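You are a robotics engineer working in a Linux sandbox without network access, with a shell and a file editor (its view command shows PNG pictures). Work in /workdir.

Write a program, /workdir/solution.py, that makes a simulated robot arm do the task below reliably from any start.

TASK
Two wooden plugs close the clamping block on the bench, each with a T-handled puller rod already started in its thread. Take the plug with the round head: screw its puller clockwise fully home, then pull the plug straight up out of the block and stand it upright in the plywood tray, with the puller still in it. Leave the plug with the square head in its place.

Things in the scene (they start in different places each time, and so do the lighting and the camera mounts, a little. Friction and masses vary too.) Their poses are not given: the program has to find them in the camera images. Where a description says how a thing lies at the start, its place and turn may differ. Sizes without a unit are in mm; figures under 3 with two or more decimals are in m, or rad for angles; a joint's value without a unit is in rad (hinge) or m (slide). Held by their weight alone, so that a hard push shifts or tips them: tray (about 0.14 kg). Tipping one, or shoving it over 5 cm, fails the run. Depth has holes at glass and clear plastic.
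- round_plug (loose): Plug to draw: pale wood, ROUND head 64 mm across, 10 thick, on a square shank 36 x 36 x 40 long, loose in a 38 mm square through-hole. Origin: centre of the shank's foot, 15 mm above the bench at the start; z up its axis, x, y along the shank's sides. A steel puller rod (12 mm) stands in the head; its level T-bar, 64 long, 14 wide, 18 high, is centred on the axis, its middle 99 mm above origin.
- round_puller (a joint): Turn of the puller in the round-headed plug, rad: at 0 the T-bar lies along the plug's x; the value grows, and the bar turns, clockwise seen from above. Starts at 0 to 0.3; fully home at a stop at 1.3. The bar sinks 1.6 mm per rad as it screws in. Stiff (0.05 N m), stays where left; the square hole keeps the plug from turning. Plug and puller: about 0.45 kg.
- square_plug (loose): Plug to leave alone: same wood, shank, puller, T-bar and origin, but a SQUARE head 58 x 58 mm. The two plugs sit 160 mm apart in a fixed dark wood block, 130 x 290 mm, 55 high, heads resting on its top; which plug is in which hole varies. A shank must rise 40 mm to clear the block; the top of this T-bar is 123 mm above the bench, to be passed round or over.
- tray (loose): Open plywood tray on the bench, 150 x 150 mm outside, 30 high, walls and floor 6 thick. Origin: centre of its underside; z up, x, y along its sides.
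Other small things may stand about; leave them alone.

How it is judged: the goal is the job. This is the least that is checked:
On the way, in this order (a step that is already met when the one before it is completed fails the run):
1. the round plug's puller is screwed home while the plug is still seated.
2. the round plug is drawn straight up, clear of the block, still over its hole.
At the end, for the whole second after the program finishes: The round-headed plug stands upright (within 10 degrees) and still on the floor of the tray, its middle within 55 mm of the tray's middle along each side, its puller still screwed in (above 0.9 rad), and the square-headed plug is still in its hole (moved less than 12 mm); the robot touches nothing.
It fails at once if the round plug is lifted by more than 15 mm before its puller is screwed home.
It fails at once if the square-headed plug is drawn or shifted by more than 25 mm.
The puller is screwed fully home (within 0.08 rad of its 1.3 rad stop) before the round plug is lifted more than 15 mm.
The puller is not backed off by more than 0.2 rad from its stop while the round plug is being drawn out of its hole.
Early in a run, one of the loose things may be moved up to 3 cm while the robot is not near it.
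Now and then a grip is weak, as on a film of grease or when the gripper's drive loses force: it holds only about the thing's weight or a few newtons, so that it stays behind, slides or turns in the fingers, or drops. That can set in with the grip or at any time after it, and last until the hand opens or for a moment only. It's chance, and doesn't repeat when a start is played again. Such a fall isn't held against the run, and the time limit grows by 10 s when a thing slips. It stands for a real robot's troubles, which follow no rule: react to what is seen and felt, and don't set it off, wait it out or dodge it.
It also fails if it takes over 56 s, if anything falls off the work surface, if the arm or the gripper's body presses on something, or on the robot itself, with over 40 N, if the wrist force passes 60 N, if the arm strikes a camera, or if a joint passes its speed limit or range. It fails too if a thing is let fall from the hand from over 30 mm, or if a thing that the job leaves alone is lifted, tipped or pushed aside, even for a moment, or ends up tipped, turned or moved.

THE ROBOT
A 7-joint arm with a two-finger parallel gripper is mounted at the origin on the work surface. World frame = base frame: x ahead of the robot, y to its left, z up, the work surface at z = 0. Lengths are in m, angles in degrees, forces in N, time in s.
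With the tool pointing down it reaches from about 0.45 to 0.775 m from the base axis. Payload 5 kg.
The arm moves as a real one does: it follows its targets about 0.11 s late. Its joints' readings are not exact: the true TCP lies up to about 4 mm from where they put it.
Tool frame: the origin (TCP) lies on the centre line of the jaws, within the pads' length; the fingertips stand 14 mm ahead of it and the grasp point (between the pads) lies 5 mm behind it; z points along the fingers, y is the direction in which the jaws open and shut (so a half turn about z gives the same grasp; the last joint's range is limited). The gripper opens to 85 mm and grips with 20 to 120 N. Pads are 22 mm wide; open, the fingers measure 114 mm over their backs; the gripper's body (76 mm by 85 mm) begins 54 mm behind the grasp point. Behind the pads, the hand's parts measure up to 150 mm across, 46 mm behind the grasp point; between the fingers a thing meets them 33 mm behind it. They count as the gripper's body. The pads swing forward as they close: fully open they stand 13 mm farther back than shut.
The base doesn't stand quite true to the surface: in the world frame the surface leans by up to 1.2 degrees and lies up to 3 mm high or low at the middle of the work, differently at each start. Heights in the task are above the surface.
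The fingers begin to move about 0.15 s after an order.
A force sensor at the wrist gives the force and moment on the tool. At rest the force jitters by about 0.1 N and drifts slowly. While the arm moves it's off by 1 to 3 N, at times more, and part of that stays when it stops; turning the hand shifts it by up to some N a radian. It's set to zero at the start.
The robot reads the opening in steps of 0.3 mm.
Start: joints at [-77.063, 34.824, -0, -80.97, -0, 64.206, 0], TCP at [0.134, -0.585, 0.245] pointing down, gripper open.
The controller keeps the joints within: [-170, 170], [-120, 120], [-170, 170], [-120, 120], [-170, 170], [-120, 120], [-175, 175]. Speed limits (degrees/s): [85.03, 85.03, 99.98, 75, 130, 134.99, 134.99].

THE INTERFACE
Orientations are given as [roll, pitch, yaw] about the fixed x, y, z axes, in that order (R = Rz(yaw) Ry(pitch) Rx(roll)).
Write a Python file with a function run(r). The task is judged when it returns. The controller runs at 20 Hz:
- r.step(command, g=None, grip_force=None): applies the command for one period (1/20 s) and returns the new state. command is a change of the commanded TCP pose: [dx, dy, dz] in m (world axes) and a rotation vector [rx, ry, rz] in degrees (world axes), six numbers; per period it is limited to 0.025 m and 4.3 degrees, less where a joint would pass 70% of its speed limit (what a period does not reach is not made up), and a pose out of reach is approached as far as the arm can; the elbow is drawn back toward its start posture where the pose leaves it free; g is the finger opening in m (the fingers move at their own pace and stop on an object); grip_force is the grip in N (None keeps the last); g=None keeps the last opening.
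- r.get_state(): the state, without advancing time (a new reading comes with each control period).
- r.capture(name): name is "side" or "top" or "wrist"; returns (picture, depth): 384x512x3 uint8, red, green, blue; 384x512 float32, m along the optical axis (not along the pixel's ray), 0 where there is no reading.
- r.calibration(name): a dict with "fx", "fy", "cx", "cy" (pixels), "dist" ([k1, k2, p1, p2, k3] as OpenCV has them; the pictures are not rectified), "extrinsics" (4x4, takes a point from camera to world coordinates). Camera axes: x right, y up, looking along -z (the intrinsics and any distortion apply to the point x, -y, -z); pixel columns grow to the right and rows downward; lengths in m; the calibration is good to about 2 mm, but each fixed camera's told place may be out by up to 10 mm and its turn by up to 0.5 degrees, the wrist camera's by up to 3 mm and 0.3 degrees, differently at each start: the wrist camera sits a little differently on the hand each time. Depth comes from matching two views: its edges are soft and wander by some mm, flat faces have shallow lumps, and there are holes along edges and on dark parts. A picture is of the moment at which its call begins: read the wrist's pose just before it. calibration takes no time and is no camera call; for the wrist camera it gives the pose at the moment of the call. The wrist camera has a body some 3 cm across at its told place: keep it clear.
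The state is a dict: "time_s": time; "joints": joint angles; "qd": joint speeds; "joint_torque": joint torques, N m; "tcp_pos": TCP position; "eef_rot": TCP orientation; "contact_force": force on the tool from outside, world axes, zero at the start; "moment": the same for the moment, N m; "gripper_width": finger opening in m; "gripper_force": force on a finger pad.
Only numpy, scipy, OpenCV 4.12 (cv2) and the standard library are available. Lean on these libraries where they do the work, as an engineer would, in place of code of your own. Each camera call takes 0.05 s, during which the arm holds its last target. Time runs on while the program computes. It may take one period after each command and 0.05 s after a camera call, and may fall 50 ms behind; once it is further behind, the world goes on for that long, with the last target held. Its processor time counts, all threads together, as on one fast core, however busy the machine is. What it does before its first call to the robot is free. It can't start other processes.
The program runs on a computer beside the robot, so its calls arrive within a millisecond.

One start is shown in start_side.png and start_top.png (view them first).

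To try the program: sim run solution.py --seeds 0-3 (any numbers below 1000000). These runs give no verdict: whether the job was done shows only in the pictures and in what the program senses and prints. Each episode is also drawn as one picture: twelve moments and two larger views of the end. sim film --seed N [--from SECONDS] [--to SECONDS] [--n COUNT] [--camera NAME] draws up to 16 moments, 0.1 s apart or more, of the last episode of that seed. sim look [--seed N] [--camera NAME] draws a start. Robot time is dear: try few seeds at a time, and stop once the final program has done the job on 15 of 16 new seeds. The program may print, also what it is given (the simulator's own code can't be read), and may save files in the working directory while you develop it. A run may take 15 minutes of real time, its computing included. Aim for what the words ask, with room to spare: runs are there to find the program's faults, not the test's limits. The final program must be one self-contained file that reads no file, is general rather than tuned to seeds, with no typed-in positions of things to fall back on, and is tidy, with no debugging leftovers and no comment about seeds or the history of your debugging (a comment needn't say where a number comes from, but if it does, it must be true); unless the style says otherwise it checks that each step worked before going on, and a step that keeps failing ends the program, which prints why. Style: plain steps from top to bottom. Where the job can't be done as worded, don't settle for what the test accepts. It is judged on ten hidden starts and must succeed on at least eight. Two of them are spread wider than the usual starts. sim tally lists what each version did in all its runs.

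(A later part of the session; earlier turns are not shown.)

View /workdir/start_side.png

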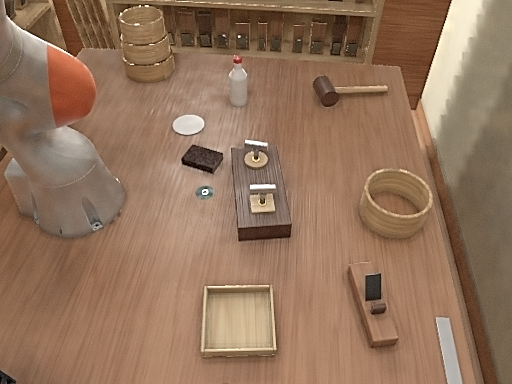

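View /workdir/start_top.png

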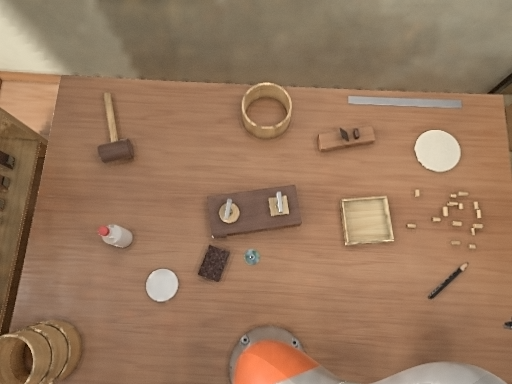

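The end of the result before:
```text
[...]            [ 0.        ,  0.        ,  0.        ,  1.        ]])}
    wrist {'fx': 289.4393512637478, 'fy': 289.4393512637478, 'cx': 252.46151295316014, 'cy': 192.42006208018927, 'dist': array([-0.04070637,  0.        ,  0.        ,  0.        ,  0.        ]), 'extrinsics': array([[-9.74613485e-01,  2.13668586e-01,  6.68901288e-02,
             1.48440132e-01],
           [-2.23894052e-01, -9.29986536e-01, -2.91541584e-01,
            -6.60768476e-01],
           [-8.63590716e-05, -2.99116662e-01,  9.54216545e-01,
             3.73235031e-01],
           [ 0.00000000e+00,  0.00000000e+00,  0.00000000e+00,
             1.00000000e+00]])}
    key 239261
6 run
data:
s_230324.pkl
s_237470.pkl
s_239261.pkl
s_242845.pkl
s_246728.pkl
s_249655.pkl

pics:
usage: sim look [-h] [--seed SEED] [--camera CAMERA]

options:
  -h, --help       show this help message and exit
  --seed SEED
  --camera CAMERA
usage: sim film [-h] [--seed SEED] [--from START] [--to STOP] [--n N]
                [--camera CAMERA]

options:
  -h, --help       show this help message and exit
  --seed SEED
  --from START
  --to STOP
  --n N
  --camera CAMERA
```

```bash
cd /workdir; cat > util.py <<'E'
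import numpy as np, cv2, pickle, glob
def cloud(dp,c):
    h,w=dp.shape
    u,v=np.meshgrid(np.arange(w,dtype=np.float32),np.arange(h,dtype=np.float32))
    K=np.array([[c['fx'],0,c['cx']],[0,c['fy'],c['cy']],[0,0,1]])
    n=cv2.undistortPoints(np.stack([u,v],-1).reshape(-1,1,2),K,c['dist']).reshape(h,w,2)
    P=np.stack([n[...,0]*dp,-n[...,1]*dp,-dp],-1)
    T=c['extrinsics']
    return P@T[:3,:3].T+T[:3,3]
def hm(dp,c,lo=-0.01,hi=0.14):
    z=cloud(dp,c)[...,2]
    im=cv2.applyColorMap(np.uint8(np.clip((z-lo)/(hi-lo),0,1)*255),cv2.COLORMAP_TURBO)
    im[dp==0]=0
    return im
E
cat > v.py <<'E'
from util import *
rows=[]
for f in sorted(glob.glob('data/s_*')):
    d=pickle.load(open(f,'rb'))
    im,dp,c=d['top']; im2,dp2,c2=d['side']
    rows.append(np.hstack([im[...,::-1],hm(dp,c),im2[...,::-1],hm(dp2,c2)]))
cv2.imwrite('a.png',np.vstack(rows[:3]));cv2.imwrite('b.png',np.vstack(rows[3:]))
E
python3 v.py
```

View /workdir/a.png

View /workdir/b.png

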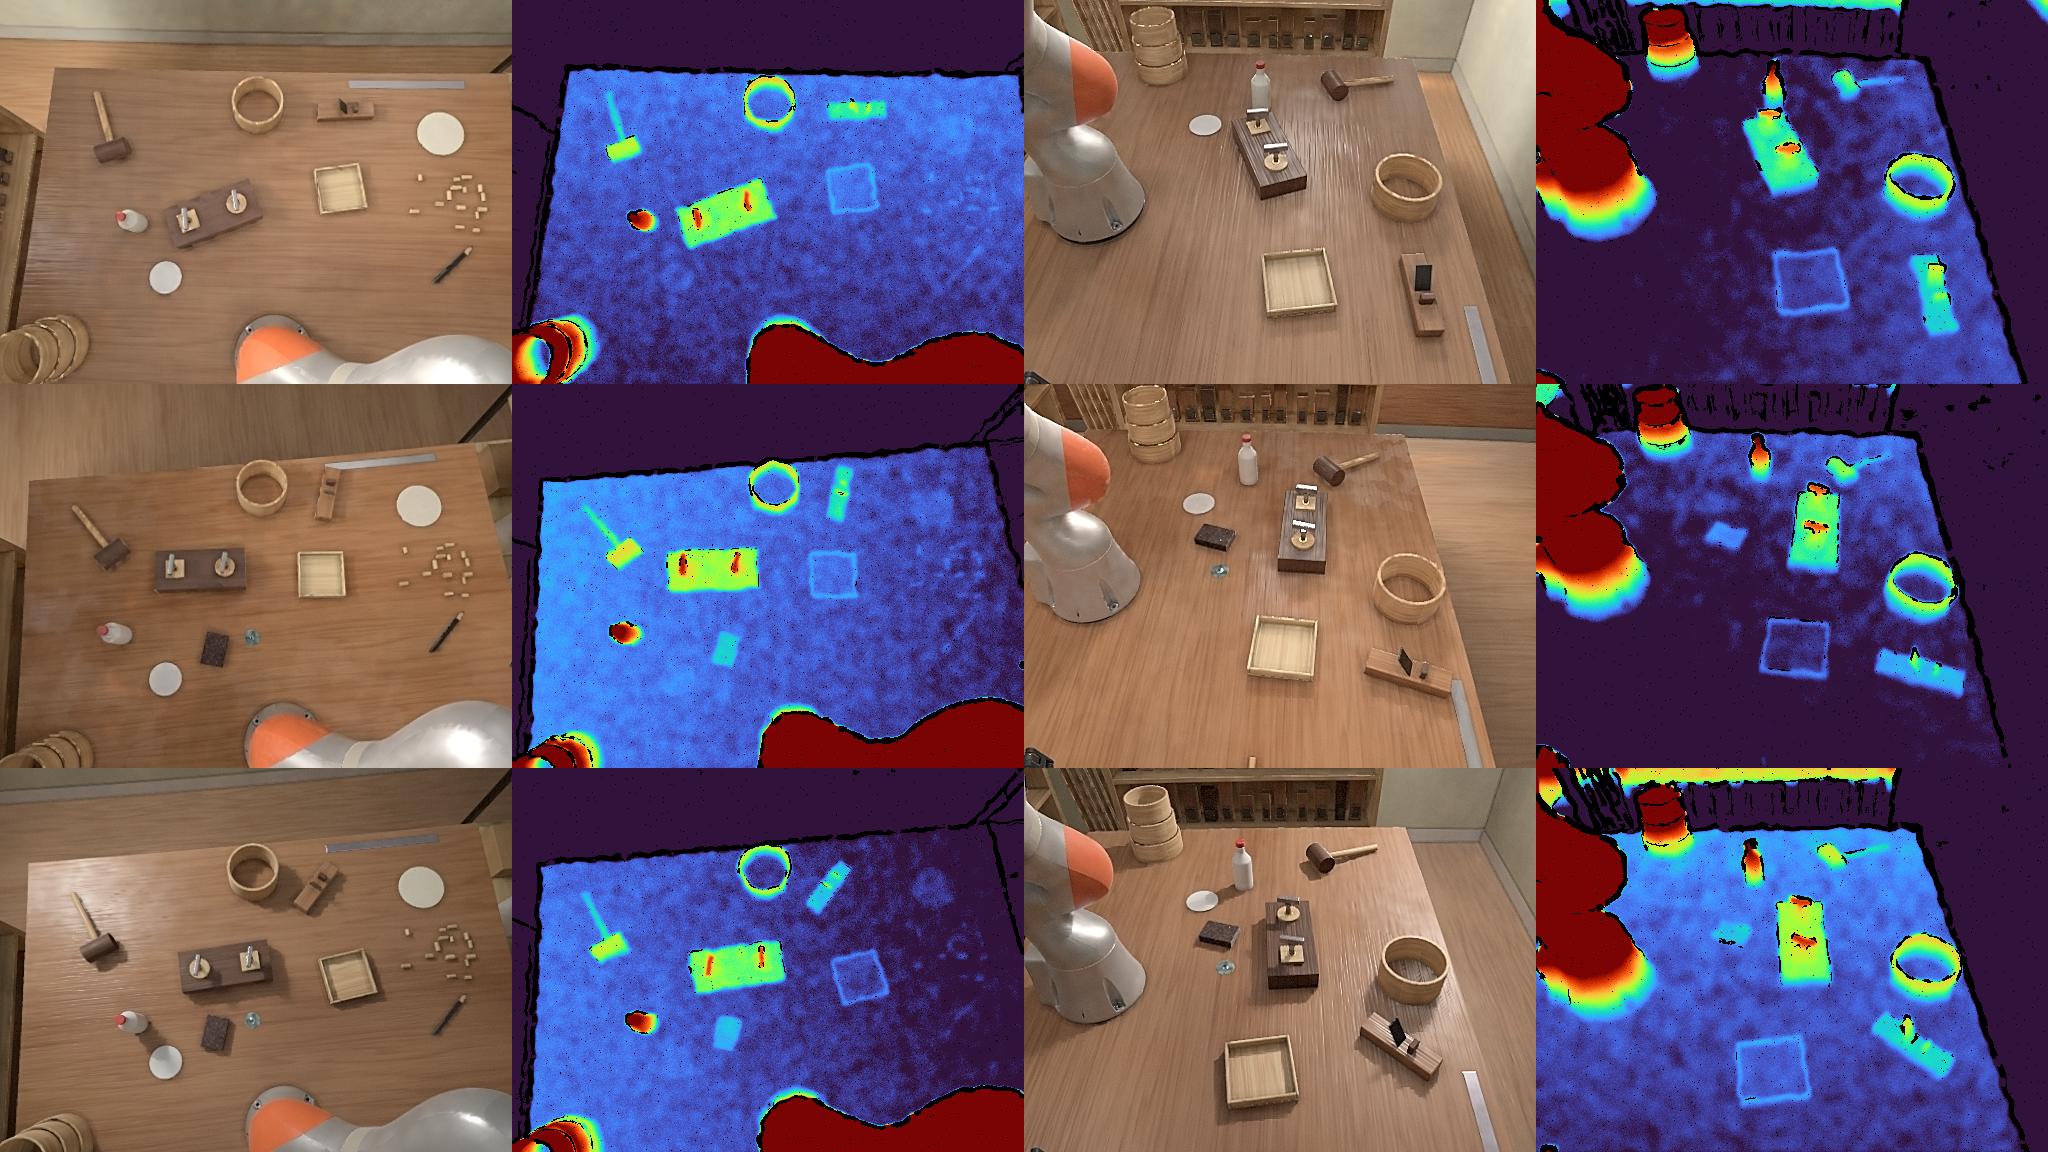

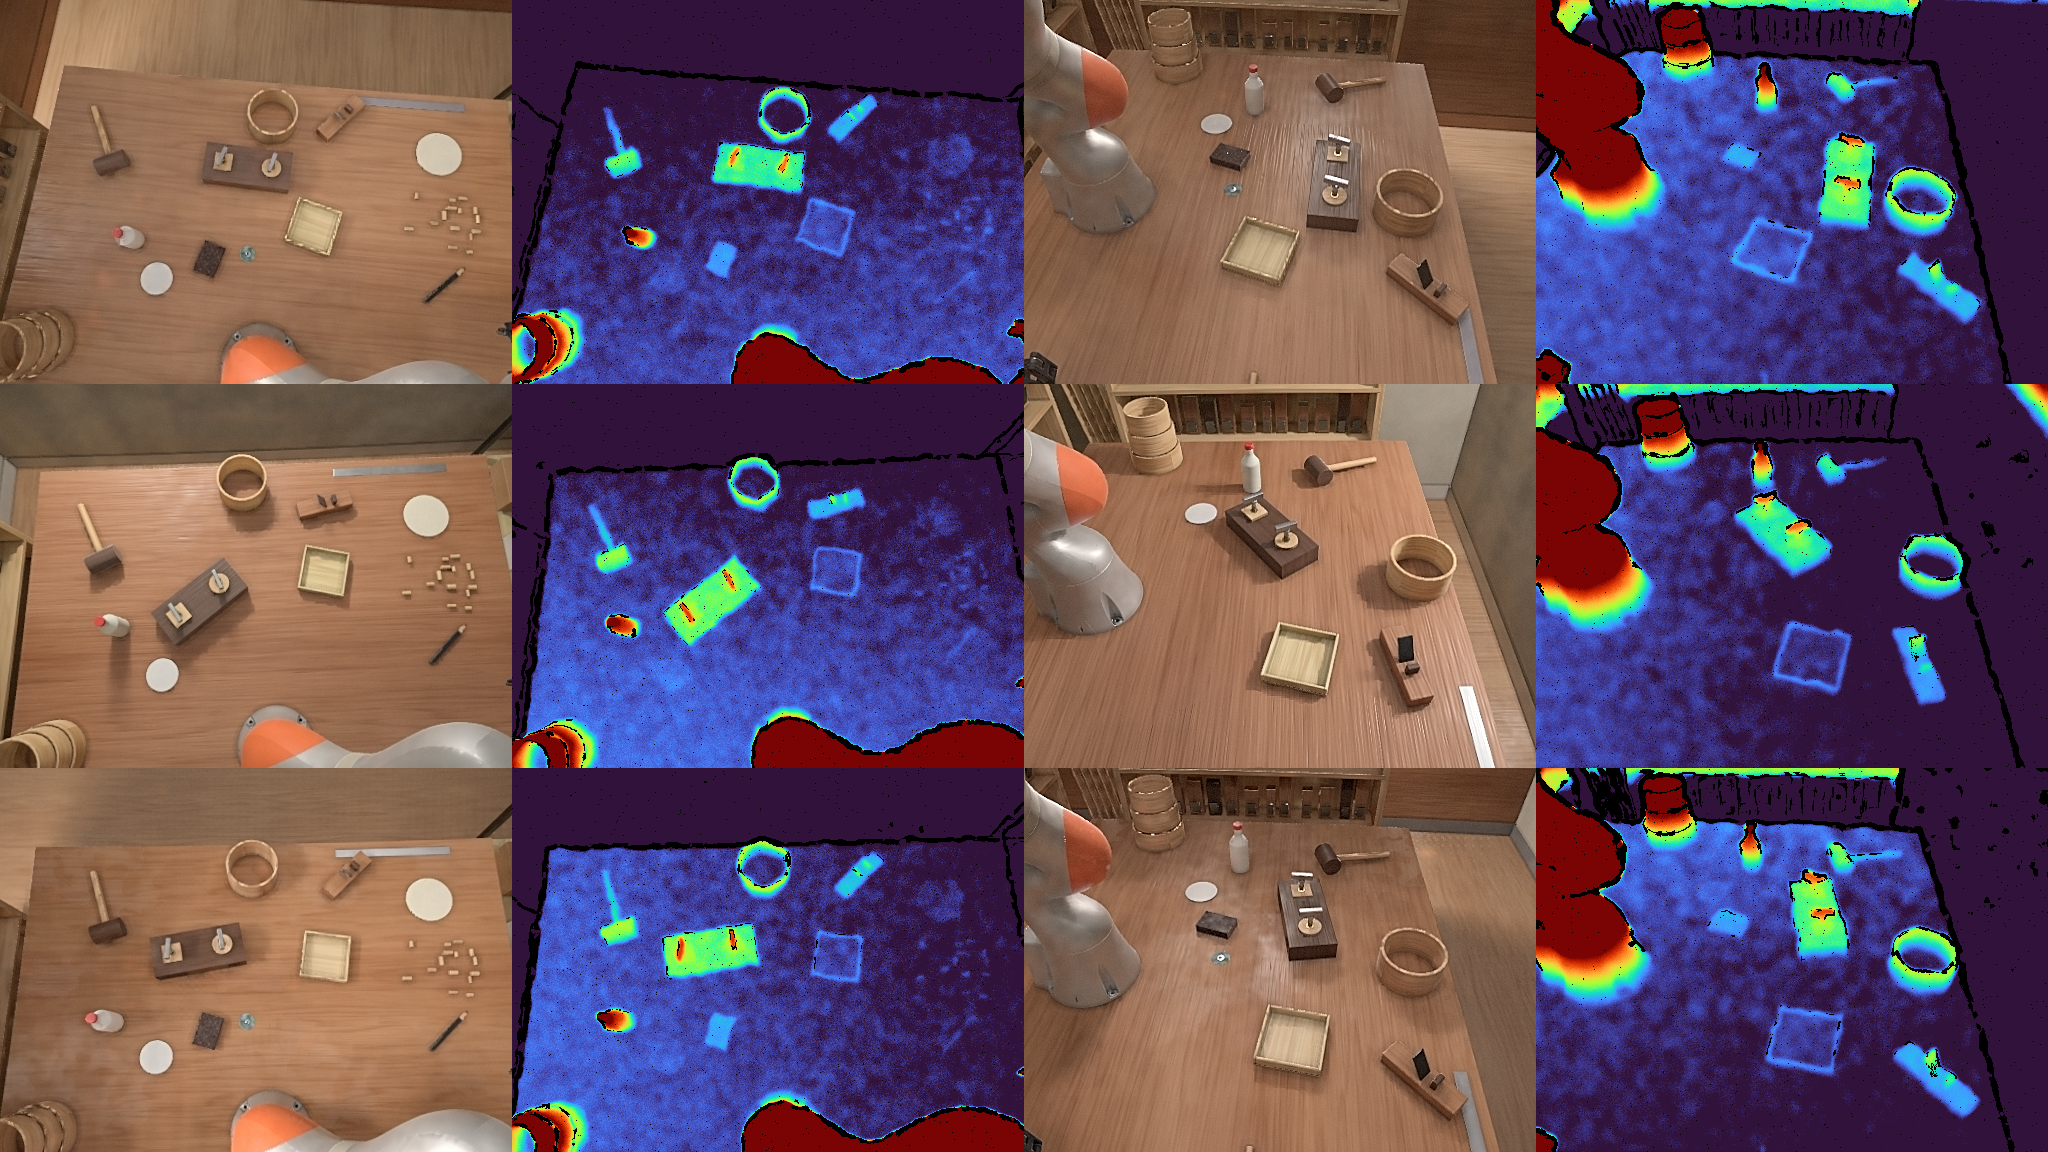

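```bash
cd /workdir; ls . data; cat > base.py <<'E'
import cv2
import numpy as np
from scipy.spatial.transform import Rotation
cv2.setNumThreads(1)
DT=0.05
class View:
    rays={}
    def __init__(s,name,im,dp,c):
        s.im,s.dp,s.c=im,dp,c
        s.K=np.array([[c['fx'],0,c['cx']],[0,c['fy'],c['cy']],[0,0,1]])
        s.T=np.array(c['extrinsics'])
        if name not in View.rays:
            h,w=dp.shape
            uv=np.stack(np.meshgrid(np.arange(w),np.arange(h)),-1).astype(np.float32)
            n=cv2.undistortPoints(uv.reshape(-1,1,2),s.K,np.array(c['dist'])).reshape(h,w,2)
            View.rays[name]=np.dstack([n[...,0],-n[...,1],-np.ones((h,w))])
        s.P=(View.rays[name]*dp[...,None])@s.T[:3,:3].T+s.T[:3,3]
        s.pts=s.P[dp>0]
def fit_plane(p,tols):
    A=np.c_[p[:,:2],np.ones(len(p))]
    co=np.array([0,0,np.median(p[:,2])])
    for t in tols:
        m=abs(A@co-p[:,2])<t
        co=np.linalg.lstsq(A[m],p[m,2],rcond=None)[0]
    return co
LO=np.array([0.15,-0.7]);CELL=0.005;N=(170,280)
def coarse(v):
    p=v.pts
    p=p[(p[:,0]>0.15)&(p[:,0]<1)&(abs(p[:,1])<0.7)&(p[:,2]>-0.05)]
    co=fit_plane(p[::5],(0.03,0.012,0.006,0.006))
    h=p[:,2]-p[:,:2]@co[:2]-co[2]
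    ij=((p[:,:2]-LO)/CELL).astype(int); k=ij[:,0]*N[1]+ij[:,1]
    S=np.bincount(k,np.minimum(h,0.07),N[0]*N[1]).reshape(N); C=np.bincount(k,None,N[0]*N[1]).reshape(N).astype(float)
    H=(cv2.GaussianBlur(S,(0,0),0.7)/(cv2.GaussianBlur(C,(0,0),0.7)+1e-6)).astype(np.float32)
    def match(f,R,angs):
        g=np.arange(-R,R+1)*CELL; X,Y=np.meshgrid(g,g,indexing='ij'); best=(-1,)
        for a in np.radians(angs):
            t=f(X*np.cos(a)+Y*np.sin(a),-X*np.sin(a)+Y*np.cos(a)).astype(np.float32)
            m=cv2.matchTemplate(H,t,cv2.TM_SQDIFF)
            mn,_,l,_=cv2.minMaxLoc(m); sc=1-mn/(t**2).sum()
            if sc>best[0]: best=(sc,LO+(np.array(l[::-1])+R+.5)*CELL,np.degrees(a))
        return best
    b=match(lambda x,y:0.055*((abs(x)<.065)&(abs(y)<.145)),33,np.arange(-90,90,5))
    t=match(lambda x,y:0.005*(np.maximum(abs(x),abs(y))<.072)+0.014*np.exp(-((np.maximum(abs(x),abs(y))-.072)/.009)**2),22,np.arange(-45,45,5))
    return co,b,t,H
def down(yaw): return Rotation.from_euler('xyz',[180,0,yaw],degrees=True)
E
cat > v.py <<'E'
from base import *
import pickle,glob,time
for f in sorted(glob.glob('data/s_*')):
    d=pickle.load(open(f,'rb'));t0=time.time()
    co,b,t,H=coarse(View('top',*d['top'])); print(co,b,t,time.time()-t0)
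E
python3 v.py
```

```text
.:
a.png
b.png
data
grab.py
pics
start_side.png
start_top.png
util.py
v.py

data:
s_230324.pkl
s_237470.pkl
s_239261.pkl
s_242845.pkl
s_246728.pkl
s_249655.pkl
[ 0.01860463 -0.00020159 -0.00480719] (np.float32(0.92302233), array([0.4325, 0.1975]), np.float64(20.0)) (np.float32(0.8434709), array([ 0.5275, -0.2175]), np.float64(10.0)) 0.15233135223388672
[0.00682583 0.01480599 0.00389157] (np.float32(0.9107295), array([0.5725, 0.2175]), np.float64(-5.0)) (np.float32(0.837311), array([ 0.5225, -0.1825]), np.float64(-5.0)) 0.09809708595275879
[-0.00098946  0.01732237 -0.00050109] (np.float32(0.91331095), array([0.5075, 0.1375]), np.float64(5.0)) (np.float32(0.88895553), array([ 0.4375, -0.2525]), np.float64(10.0)) 0.10927343368530273
[-0.01552105 -0.0032191   0.0015802 ] (np.float32(0.79212856), array([0.6125, 0.0975]), np.float64(-5.0)) (np.float32(0.7874394), array([ 0.4275, -0.1425]), np.float64(-14.999999999999998)) 0.08409547805786133
[-0.01902633  0.00604454  0.00663738] (np.float32(0.90886843), array([0.4525, 0.2375]), np.float64(35.0)) (np.float32(0.82214886), array([ 0.5375, -0.1725]), np.float64(-10.0)) 0.06355404853820801
[-0.00255131  0.01265798 -0.00134052] (np.float32(0.9014987), array([0.5675, 0.2225]), np.float64(10.0)) (np.float32(0.8571247), array([ 0.5425, -0.1925]), np.float64(-10.0)) 0.0681459903717041
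```

```bash
cd /workdir; cat base.py > grab2.py; cat >> grab2.py <<'E'
import pickle
def run(r):
    s=r.get_state(); d={}
    def cap(k,n):
        c=r.calibration(n); st=r.get_state(); im,dp=r.capture(n); d[k]=(im,dp,c); d[k+'_s']=st; return View(n,im,dp,c)
    co,b,t,H=coarse(cap('top','top'))
    cur=np.r_[s['tcp_pos'],s['eef_rot'][2]]
    def move(goal):
        nonlocal cur
        goal=np.array(goal); a=cur.copy()
        n=int(max(np.linalg.norm(goal[:3]-a[:3])/0.25,abs(goal[3]-a[3])/50,0.5)/DT)
        for i in range(1,n+1):
            u=i/n;u=u*u*(3-2*u); q=a+(goal-a)*u; e=q-cur; r.step([*e[:3],0,0,e[3]]); cur=q
        for i in range(7): st=r.step([0]*6)
        print(st['time_s'],goal,st['tcp_pos'],st['eef_rot'],st['joints'].round(),st['contact_force'].round(2),st['moment'].round(3))
    move([*t[1],0.245,-20]); cap('tray','wrist')
    move([*b[1],0.22,b[2]]); cap('block','wrist')
    a=np.radians(b[2]); ax=np.array([-np.sin(a),np.cos(a)])
    for k,sg in (('p0',-1),('p1',1)):
        move([*(b[1]+sg*0.08*ax),0.165,b[2]]); cap(k,'wrist')
    for i in range(15): r.step([0]*6,g=0.04)
    cap('p2','wrist')
    pickle.dump(d,open('data/w_%d.pkl'%int(abs(d['top'][2]['extrinsics'][0][3])*1e6),'wb'))
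E
sim run grab2.py --seeds 2-4; cat > v.py <<'E'
from util import *
for j,f in enumerate(sorted(glob.glob('data/w_*'))):
    d=pickle.load(open(f,'rb'))
    ks=['tray','block','p0','p2']
    cv2.imwrite('w%d.png'%j,np.vstack([np.hstack([d[k][0][...,::-1] for k in ks]),np.hstack([hm(*d[k][1:]) for k in ks])]))
cv2.imwrite('a.png',np.vstack([cv2.imread('w%d.png'%j) for j in range(3)]))
E
python3 v.py
```

View /workdir/a.png

```text
seed 2: ran (8.65 s)
  peaks (forces smoothed over 0.04 s; joint_speed as a share of its limit): {'wrist_N': 3.71, 'joint_speed': 0.49}
  printed:
    2.6 [  0.5225  -0.1825   0.245  -20.    ] [ 0.52243988 -0.18250175  0.2450013 ] [-1.79999745e+02  4.20313746e-03 -2.00041374e+01] [-29.  30.  13. -90.  -8.  61.   7.] [-0.03  0.42  0.05] [-0.006 -0.005 -0.008]
    4.6 [ 0.5725  0.2175  0.22   -5.    ] [0.5724773  0.21745495 0.22000233] [ 1.79997775e+02 -6.97566959e-04 -5.00733917e+00] [ 13.  38.  12. -80.  -8.  63.  31.] [0.08 0.64 0.07] [-0.011 -0.005 -0.001]
    5.5 [ 0.56552754  0.13780442  0.165      -5.        ] [0.56548724 0.13777589 0.16501689] [ 1.79998403e+02  5.52778874e-04 -5.00942936e+00] [  8.  39.   8. -88.  -6.  54.  23.] [-0.26  0.69  0.01] [-0.003 -0.01  -0.004]
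    6.5 [ 0.57947246  0.29719558  0.165      -5.        ] [0.57940088 0.2971501  0.16497123] [ 1.79995188e+02  3.93972938e-03 -4.99858419e+00] [ 24.  47.   6. -73.  -5.  60.  35.] [-0.07  0.42 -0.19] [-0.005 -0.008 -0.003]
seed 3: ran (8.7 s)
  peaks (forces smoothed over 0.04 s; joint_speed as a share of its limit): {'wrist_N': 3.72, 'joint_speed': 0.54}
  printed:
    2.55 [  0.5275  -0.2175   0.245  -20.    ] [ 0.52748031 -0.2174996   0.2450016 ] [-1.79998375e+02 -4.68236300e-05 -1.99989046e+01] [-31.  32.  13. -87.  -8.  62.   3.] [-0.59  0.03 -0.1 ] [ 0.001  0.01  -0.   ]
    4.65 [ 0.4325  0.1975  0.22   20.    ] [0.43248821 0.19749402 0.22000692] [-1.79999949e+02 -8.58467768e-04  2.00038172e+01] [   9.   23.   19. -105.   -9.   53.   12.] [-0.89 -0.19 -0.01] [-0.006  0.01   0.005]
    5.55 [ 0.45986161  0.12232459  0.165      20.        ] [0.45981927 0.1222984  0.16500853] [1.79999746e+02 3.98639801e-03 1.99971605e+01] [   5.   28.   12. -108.   -8.   45.    2.] [-0.72 -0.18 -0.16] [-0.005  0.01   0.001]
    6.55 [ 0.40513839  0.27267541  0.165      20.        ] [0.40511572 0.27268327 0.16501044] [-1.79999444e+02 -2.77760856e-04  2.00055379e+01] [  25.   29.   11. -105.   -7.   46.   20.] [-0.77 -0.14 -0.18] [-0.002  0.001 -0.   ]
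seed 4: ran (8.22 s, 0.07 s of it while the program computed)
  peaks (forces smoothed over 0.04 s; joint_speed as a share of its limit): {'wrist_N': 3.72, 'joint_speed': 0.55}
  printed:
    2.575 [  0.4275  -0.1425   0.245  -20.    ] [ 0.42745605 -0.14249838  0.24500012] [ 1.79999649e+02  3.14160823e-03 -2.00063441e+01] [ -33.   18.   17. -108.   -6.   55.    7.] [ 1.13 -0.44  0.07] [-0.016 -0.037  0.008]
    4.175 [ 0.6125  0.0975  0.22   -5.    ] [0.61247246 0.09750343 0.21997288] [-1.79998105e+02  1.83203200e-03 -5.00755514e+00] [  0.  40.  14. -78. -10.  64.  21.] [ 1.42 -0.45 -0.02] [-0.007 -0.051  0.015]
    5.075 [ 0.60552754  0.01780442  0.165      -5.        ] [0.60545314 0.01784143 0.1649474 ] [-1.79998185e+02  9.35225878e-03 -5.00423709e+00] [ -4.  41.   9. -83.  -8.  56.  12.] [ 1.5  -0.31  0.01] [-0.01  -0.055  0.015]
    6.075 [ 0.61947246  0.17719558  0.165      -5.        ] [0.61944831 0.17716621 0.16498544] [ 1.79998984e+02  9.78433901e-04 -5.00579661e+00] [ 12.  46.   7. -75.  -6.  60.  25.] [ 1.51 -0.53  0.02] [-0.021 -0.054  0.018]
seed 2 drawn, picture: /workdir/pics/film_9_2.png
seed 3 drawn, picture: /workdir/pics/film_9_3.png
seed 4 drawn, picture: /workdir/pics/film_9_4.png
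3 run
```

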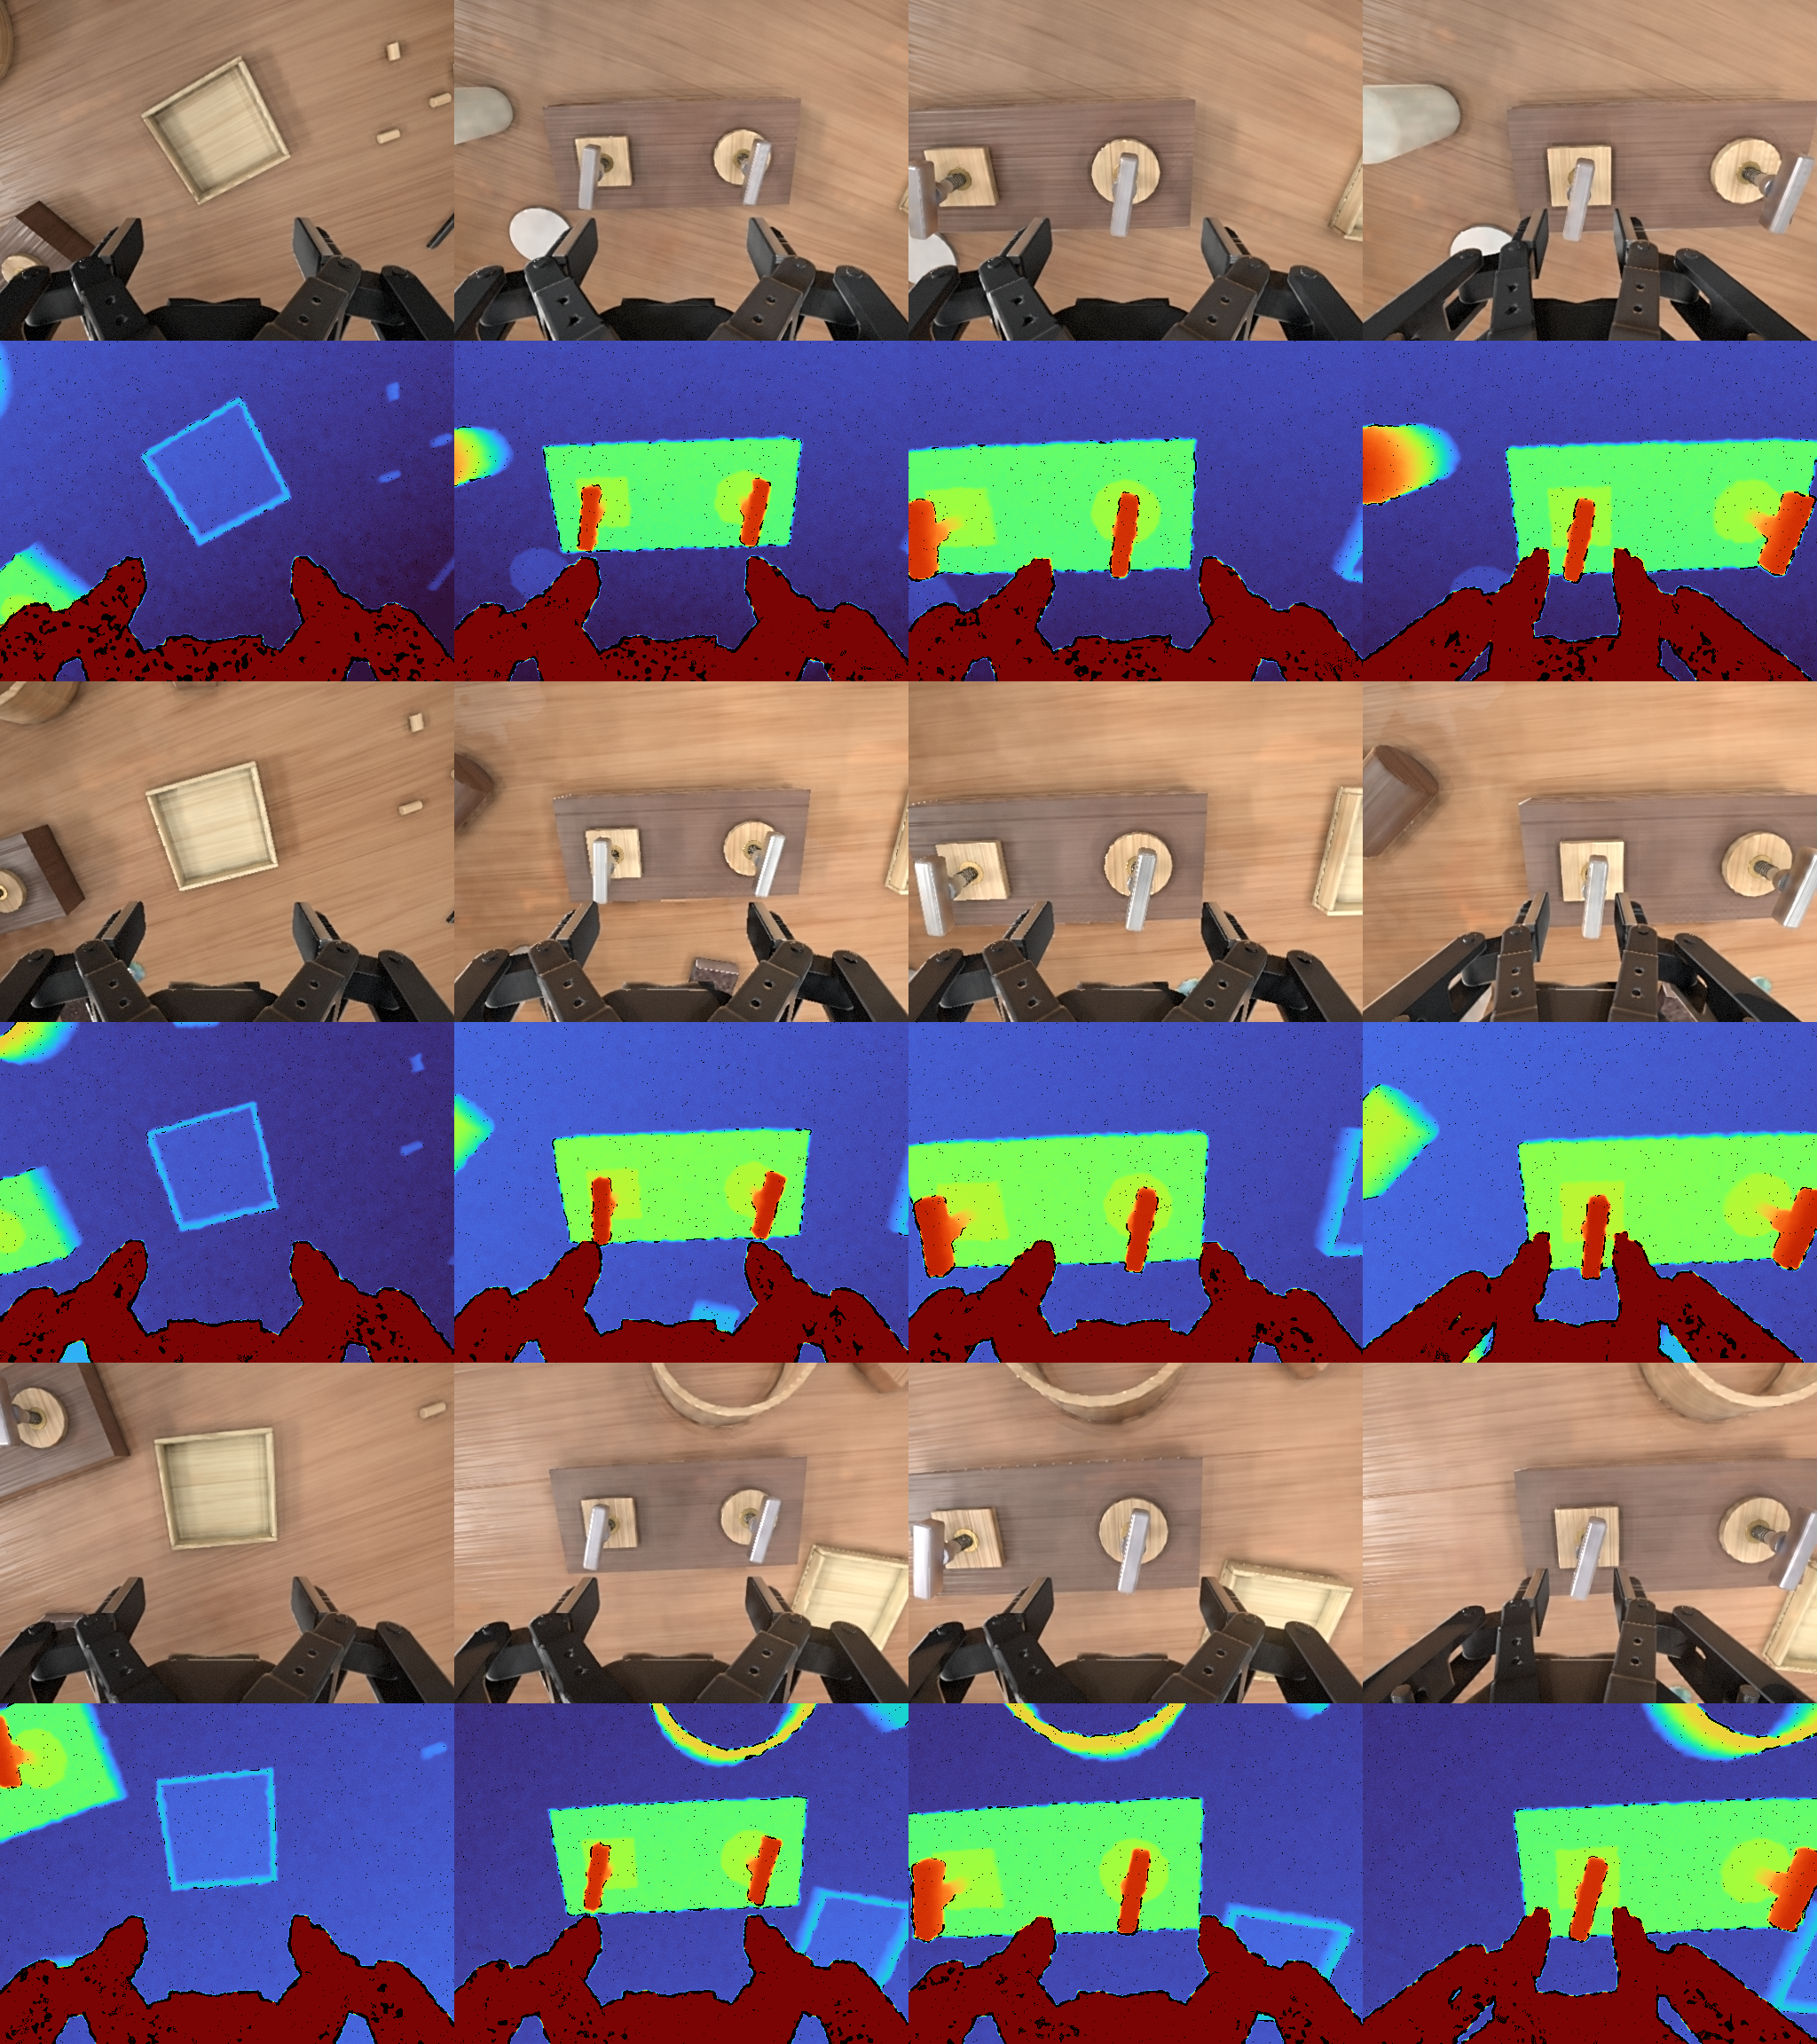

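```bash
cd /workdir; cat > v.py <<'E'
from base import *
import pickle,glob,time
np.set_printoptions(precision=4,suppress=True,linewidth=170)
for f in sorted(glob.glob('data/w_*')):
    d=pickle.load(open(f,'rb'))
    co,b,t,H=coarse(View('top',*d['top'])); print(f,co,b)
    for k in ('block','p0','p1'):
        v=View('wrist',*d[k]); p=v.pts; h=p[:,2]-p[:,:2]@co[:2]-co[2]
        cb=fit_plane(p[abs(h)<0.02][::7],(0.02,0.006,0.003))
        h=p[:,2]-p[:,:2]@cb[:2]-cb[2]
        a=np.radians(b[2]); R=np.array([[np.cos(a),-np.sin(a)],[np.sin(a),np.cos(a)]])
        q=(p[:,:2]-b[1])@R
        m=(abs(q[:,0])<.09)&(abs(q[:,1])<.17)&(abs(h-.055)<.004)
        print(' ',k,cb,fit_plane(p[m],(0.01,0.002)),np.median(h[m]).round(4),np.hstack(cv2.minAreaRect(np.float32(p[m,:2]*1000))).round(1))
        for sg in (-1,1):
            m=(np.hypot(q[:,0],q[:,1]-sg*.08)<.055)&(abs(h-.123)<.008)
            top=np.median(h[m]); m&=abs(h-top)<.003
            x=p[m,:2]; w,V=np.linalg.eigh(np.cov(x.T)); u=(x-x.mean(0))@V; lo,hi=np.percentile(u,[2,98],axis=0)
            c=x.mean(0)+V@(lo+hi)/2
            hd=(np.linalg.norm(p[:,:2]-c,axis=1)<.05)&(abs(h-.065)<.004)
            rr=np.linalg.norm(p[hd,:2]-c,axis=1)
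            print('     bar',top.round(4),c,x.mean(0),hi-lo,np.degrees(np.arctan(V[1,1]/V[0,1])).round(1),'head r',np.percentile(rr,[90,98]),(rr>.034).mean().round(3))
E
python3 v.py
```

```text
data/w_230324.pkl [ 0.0186 -0.0002 -0.0048] (np.float32(0.92302233), array([0.4325, 0.1975]), np.float64(20.0))
  block [ 0.0195  0.0059 -0.0113] [0.019  0.0055 0.044 ] 0.055 [423.  197.3 150.1 292.   22.3]
     bar 0.1222 [0.4614 0.1274] [0.4621 0.1281] [0.0117 0.0583] 12.6 head r [0.0303 0.0337] 0.02
     bar 0.1221 [0.4019 0.2743] [0.4037 0.274 ] [0.0111 0.0584] 8.7 head r [0.0334 0.0378] 0.087
  p0 [ 0.0193  0.0056 -0.0109] [0.0182 0.0053 0.0447] 0.055 [428.8 194.1 141.1 281.8  21.6]
     bar 0.1225 [0.4616 0.1263] [0.4634 0.1267] [0.0111 0.0586] 11.4 head r [0.0307 0.0324] 0.009
     bar 0.1219 [0.4029 0.2727] [0.4026 0.2721] [0.0118 0.058 ] 7.2 head r [0.0323 0.0374] 0.062
  p1 [ 0.0201  0.0065 -0.0115] [0.0191 0.0062 0.0441] 0.0551 [427.2 197.6 143.9 294.9  21.9]
     bar 0.1217 [0.4617 0.1276] [0.4628 0.1292] [0.0129 0.0581] 11.9 head r [0.0304 0.032 ] 0.009
     bar 0.1224 [0.4032 0.2751] [0.4052 0.2755] [0.0112 0.0584] 9.1 head r [0.0337 0.038 ] 0.093
data/w_237470.pkl [0.0068 0.0148 0.0039] (np.float32(0.9107295), array([0.5725, 0.2175]), np.float64(-5.0))
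  block [ 0.0058  0.0094 -0.0011] [0.0047 0.0092 0.0543] 0.0546 [558.9 209.9 291.  136.2  87.1]
     bar 0.1214 [0.5585 0.1306] [0.5606 0.1307] [0.0123 0.0573] -13.8 head r [0.0302 0.0363] 0.028
     bar 0.1215 [0.5667 0.2879] [0.5682 0.2871] [0.0115 0.0584] -10.1 head r [0.0331 0.0374] 0.075
  p0 [ 0.0054  0.0093 -0.0014] [0.0038 0.0092 0.0541] 0.0547 [555.1 211.1 291.7 143.8  86.7]
     bar 0.1216 [0.5584 0.1293] [0.5601 0.1291] [0.0113 0.0583] -14.9 head r [0.0304 0.0329] 0.009
     bar 0.1212 [0.5667 0.2864] [0.568  0.2851] [0.013  0.0572] -9.6 head r [0.032  0.0372] 0.061
  p1 [ 0.006   0.0097 -0.001 ] [0.005  0.0097 0.0543] 0.0547 [560.3 211.8 287.5 134.   87. ]
     bar 0.1207 [0.5583 0.1325] [0.557  0.1342] [0.0127 0.0564] -11.5 head r [0.0302 0.0324] 0.011
     bar 0.1218 [0.5675 0.2892] [0.5689 0.2891] [0.0115 0.058 ] -10.2 head r [0.034  0.0383] 0.102
data/w_242845.pkl [-0.0155 -0.0032  0.0016] (np.float32(0.79212856), array([0.6125, 0.0975]), np.float64(-5.0))
  block [-0.0115 -0.0051  0.0072] [-0.0124 -0.0048  0.0626] 0.0549 [614.7  93.5 292.8 131.5  87.7]
     bar 0.1219 [0.6137 0.0144] [0.6157 0.0145] [0.0115 0.0582] -15.2 head r [0.0298 0.0359] 0.027
     bar 0.1221 [0.6206 0.1722] [0.6217 0.1714] [0.0113 0.0577] -18.8 head r [0.0337 0.0381] 0.093
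  p0 [-0.0118 -0.0049  0.0073] [-0.012  -0.0048  0.0623] 0.0549 [614.2 104.2 312.7 131.6  87.9]
     bar 0.1223 [0.6138 0.0132] [0.615 0.013] [0.0112 0.0579] -15.5 head r [0.0305 0.0333] 0.011
     bar 0.1217 [0.62   0.1719] [0.6208 0.1703] [0.0133 0.0582] -18.3 head r [0.0332 0.0384] 0.084
  p1 [-0.0109 -0.0048  0.0071] [-0.0117 -0.0047  0.0625] 0.0549 [613.7  92.8 291.9 137.   87.2]
     bar 0.1215 [0.6144 0.0152] [0.6145 0.0166] [0.0127 0.0557] -13.5 head r [0.0299 0.0334] 0.015
     bar 0.1222 [0.6217 0.1734] [0.6231 0.1731] [0.0114 0.0586] -18.8 head r [0.0337 0.0379] 0.09
```

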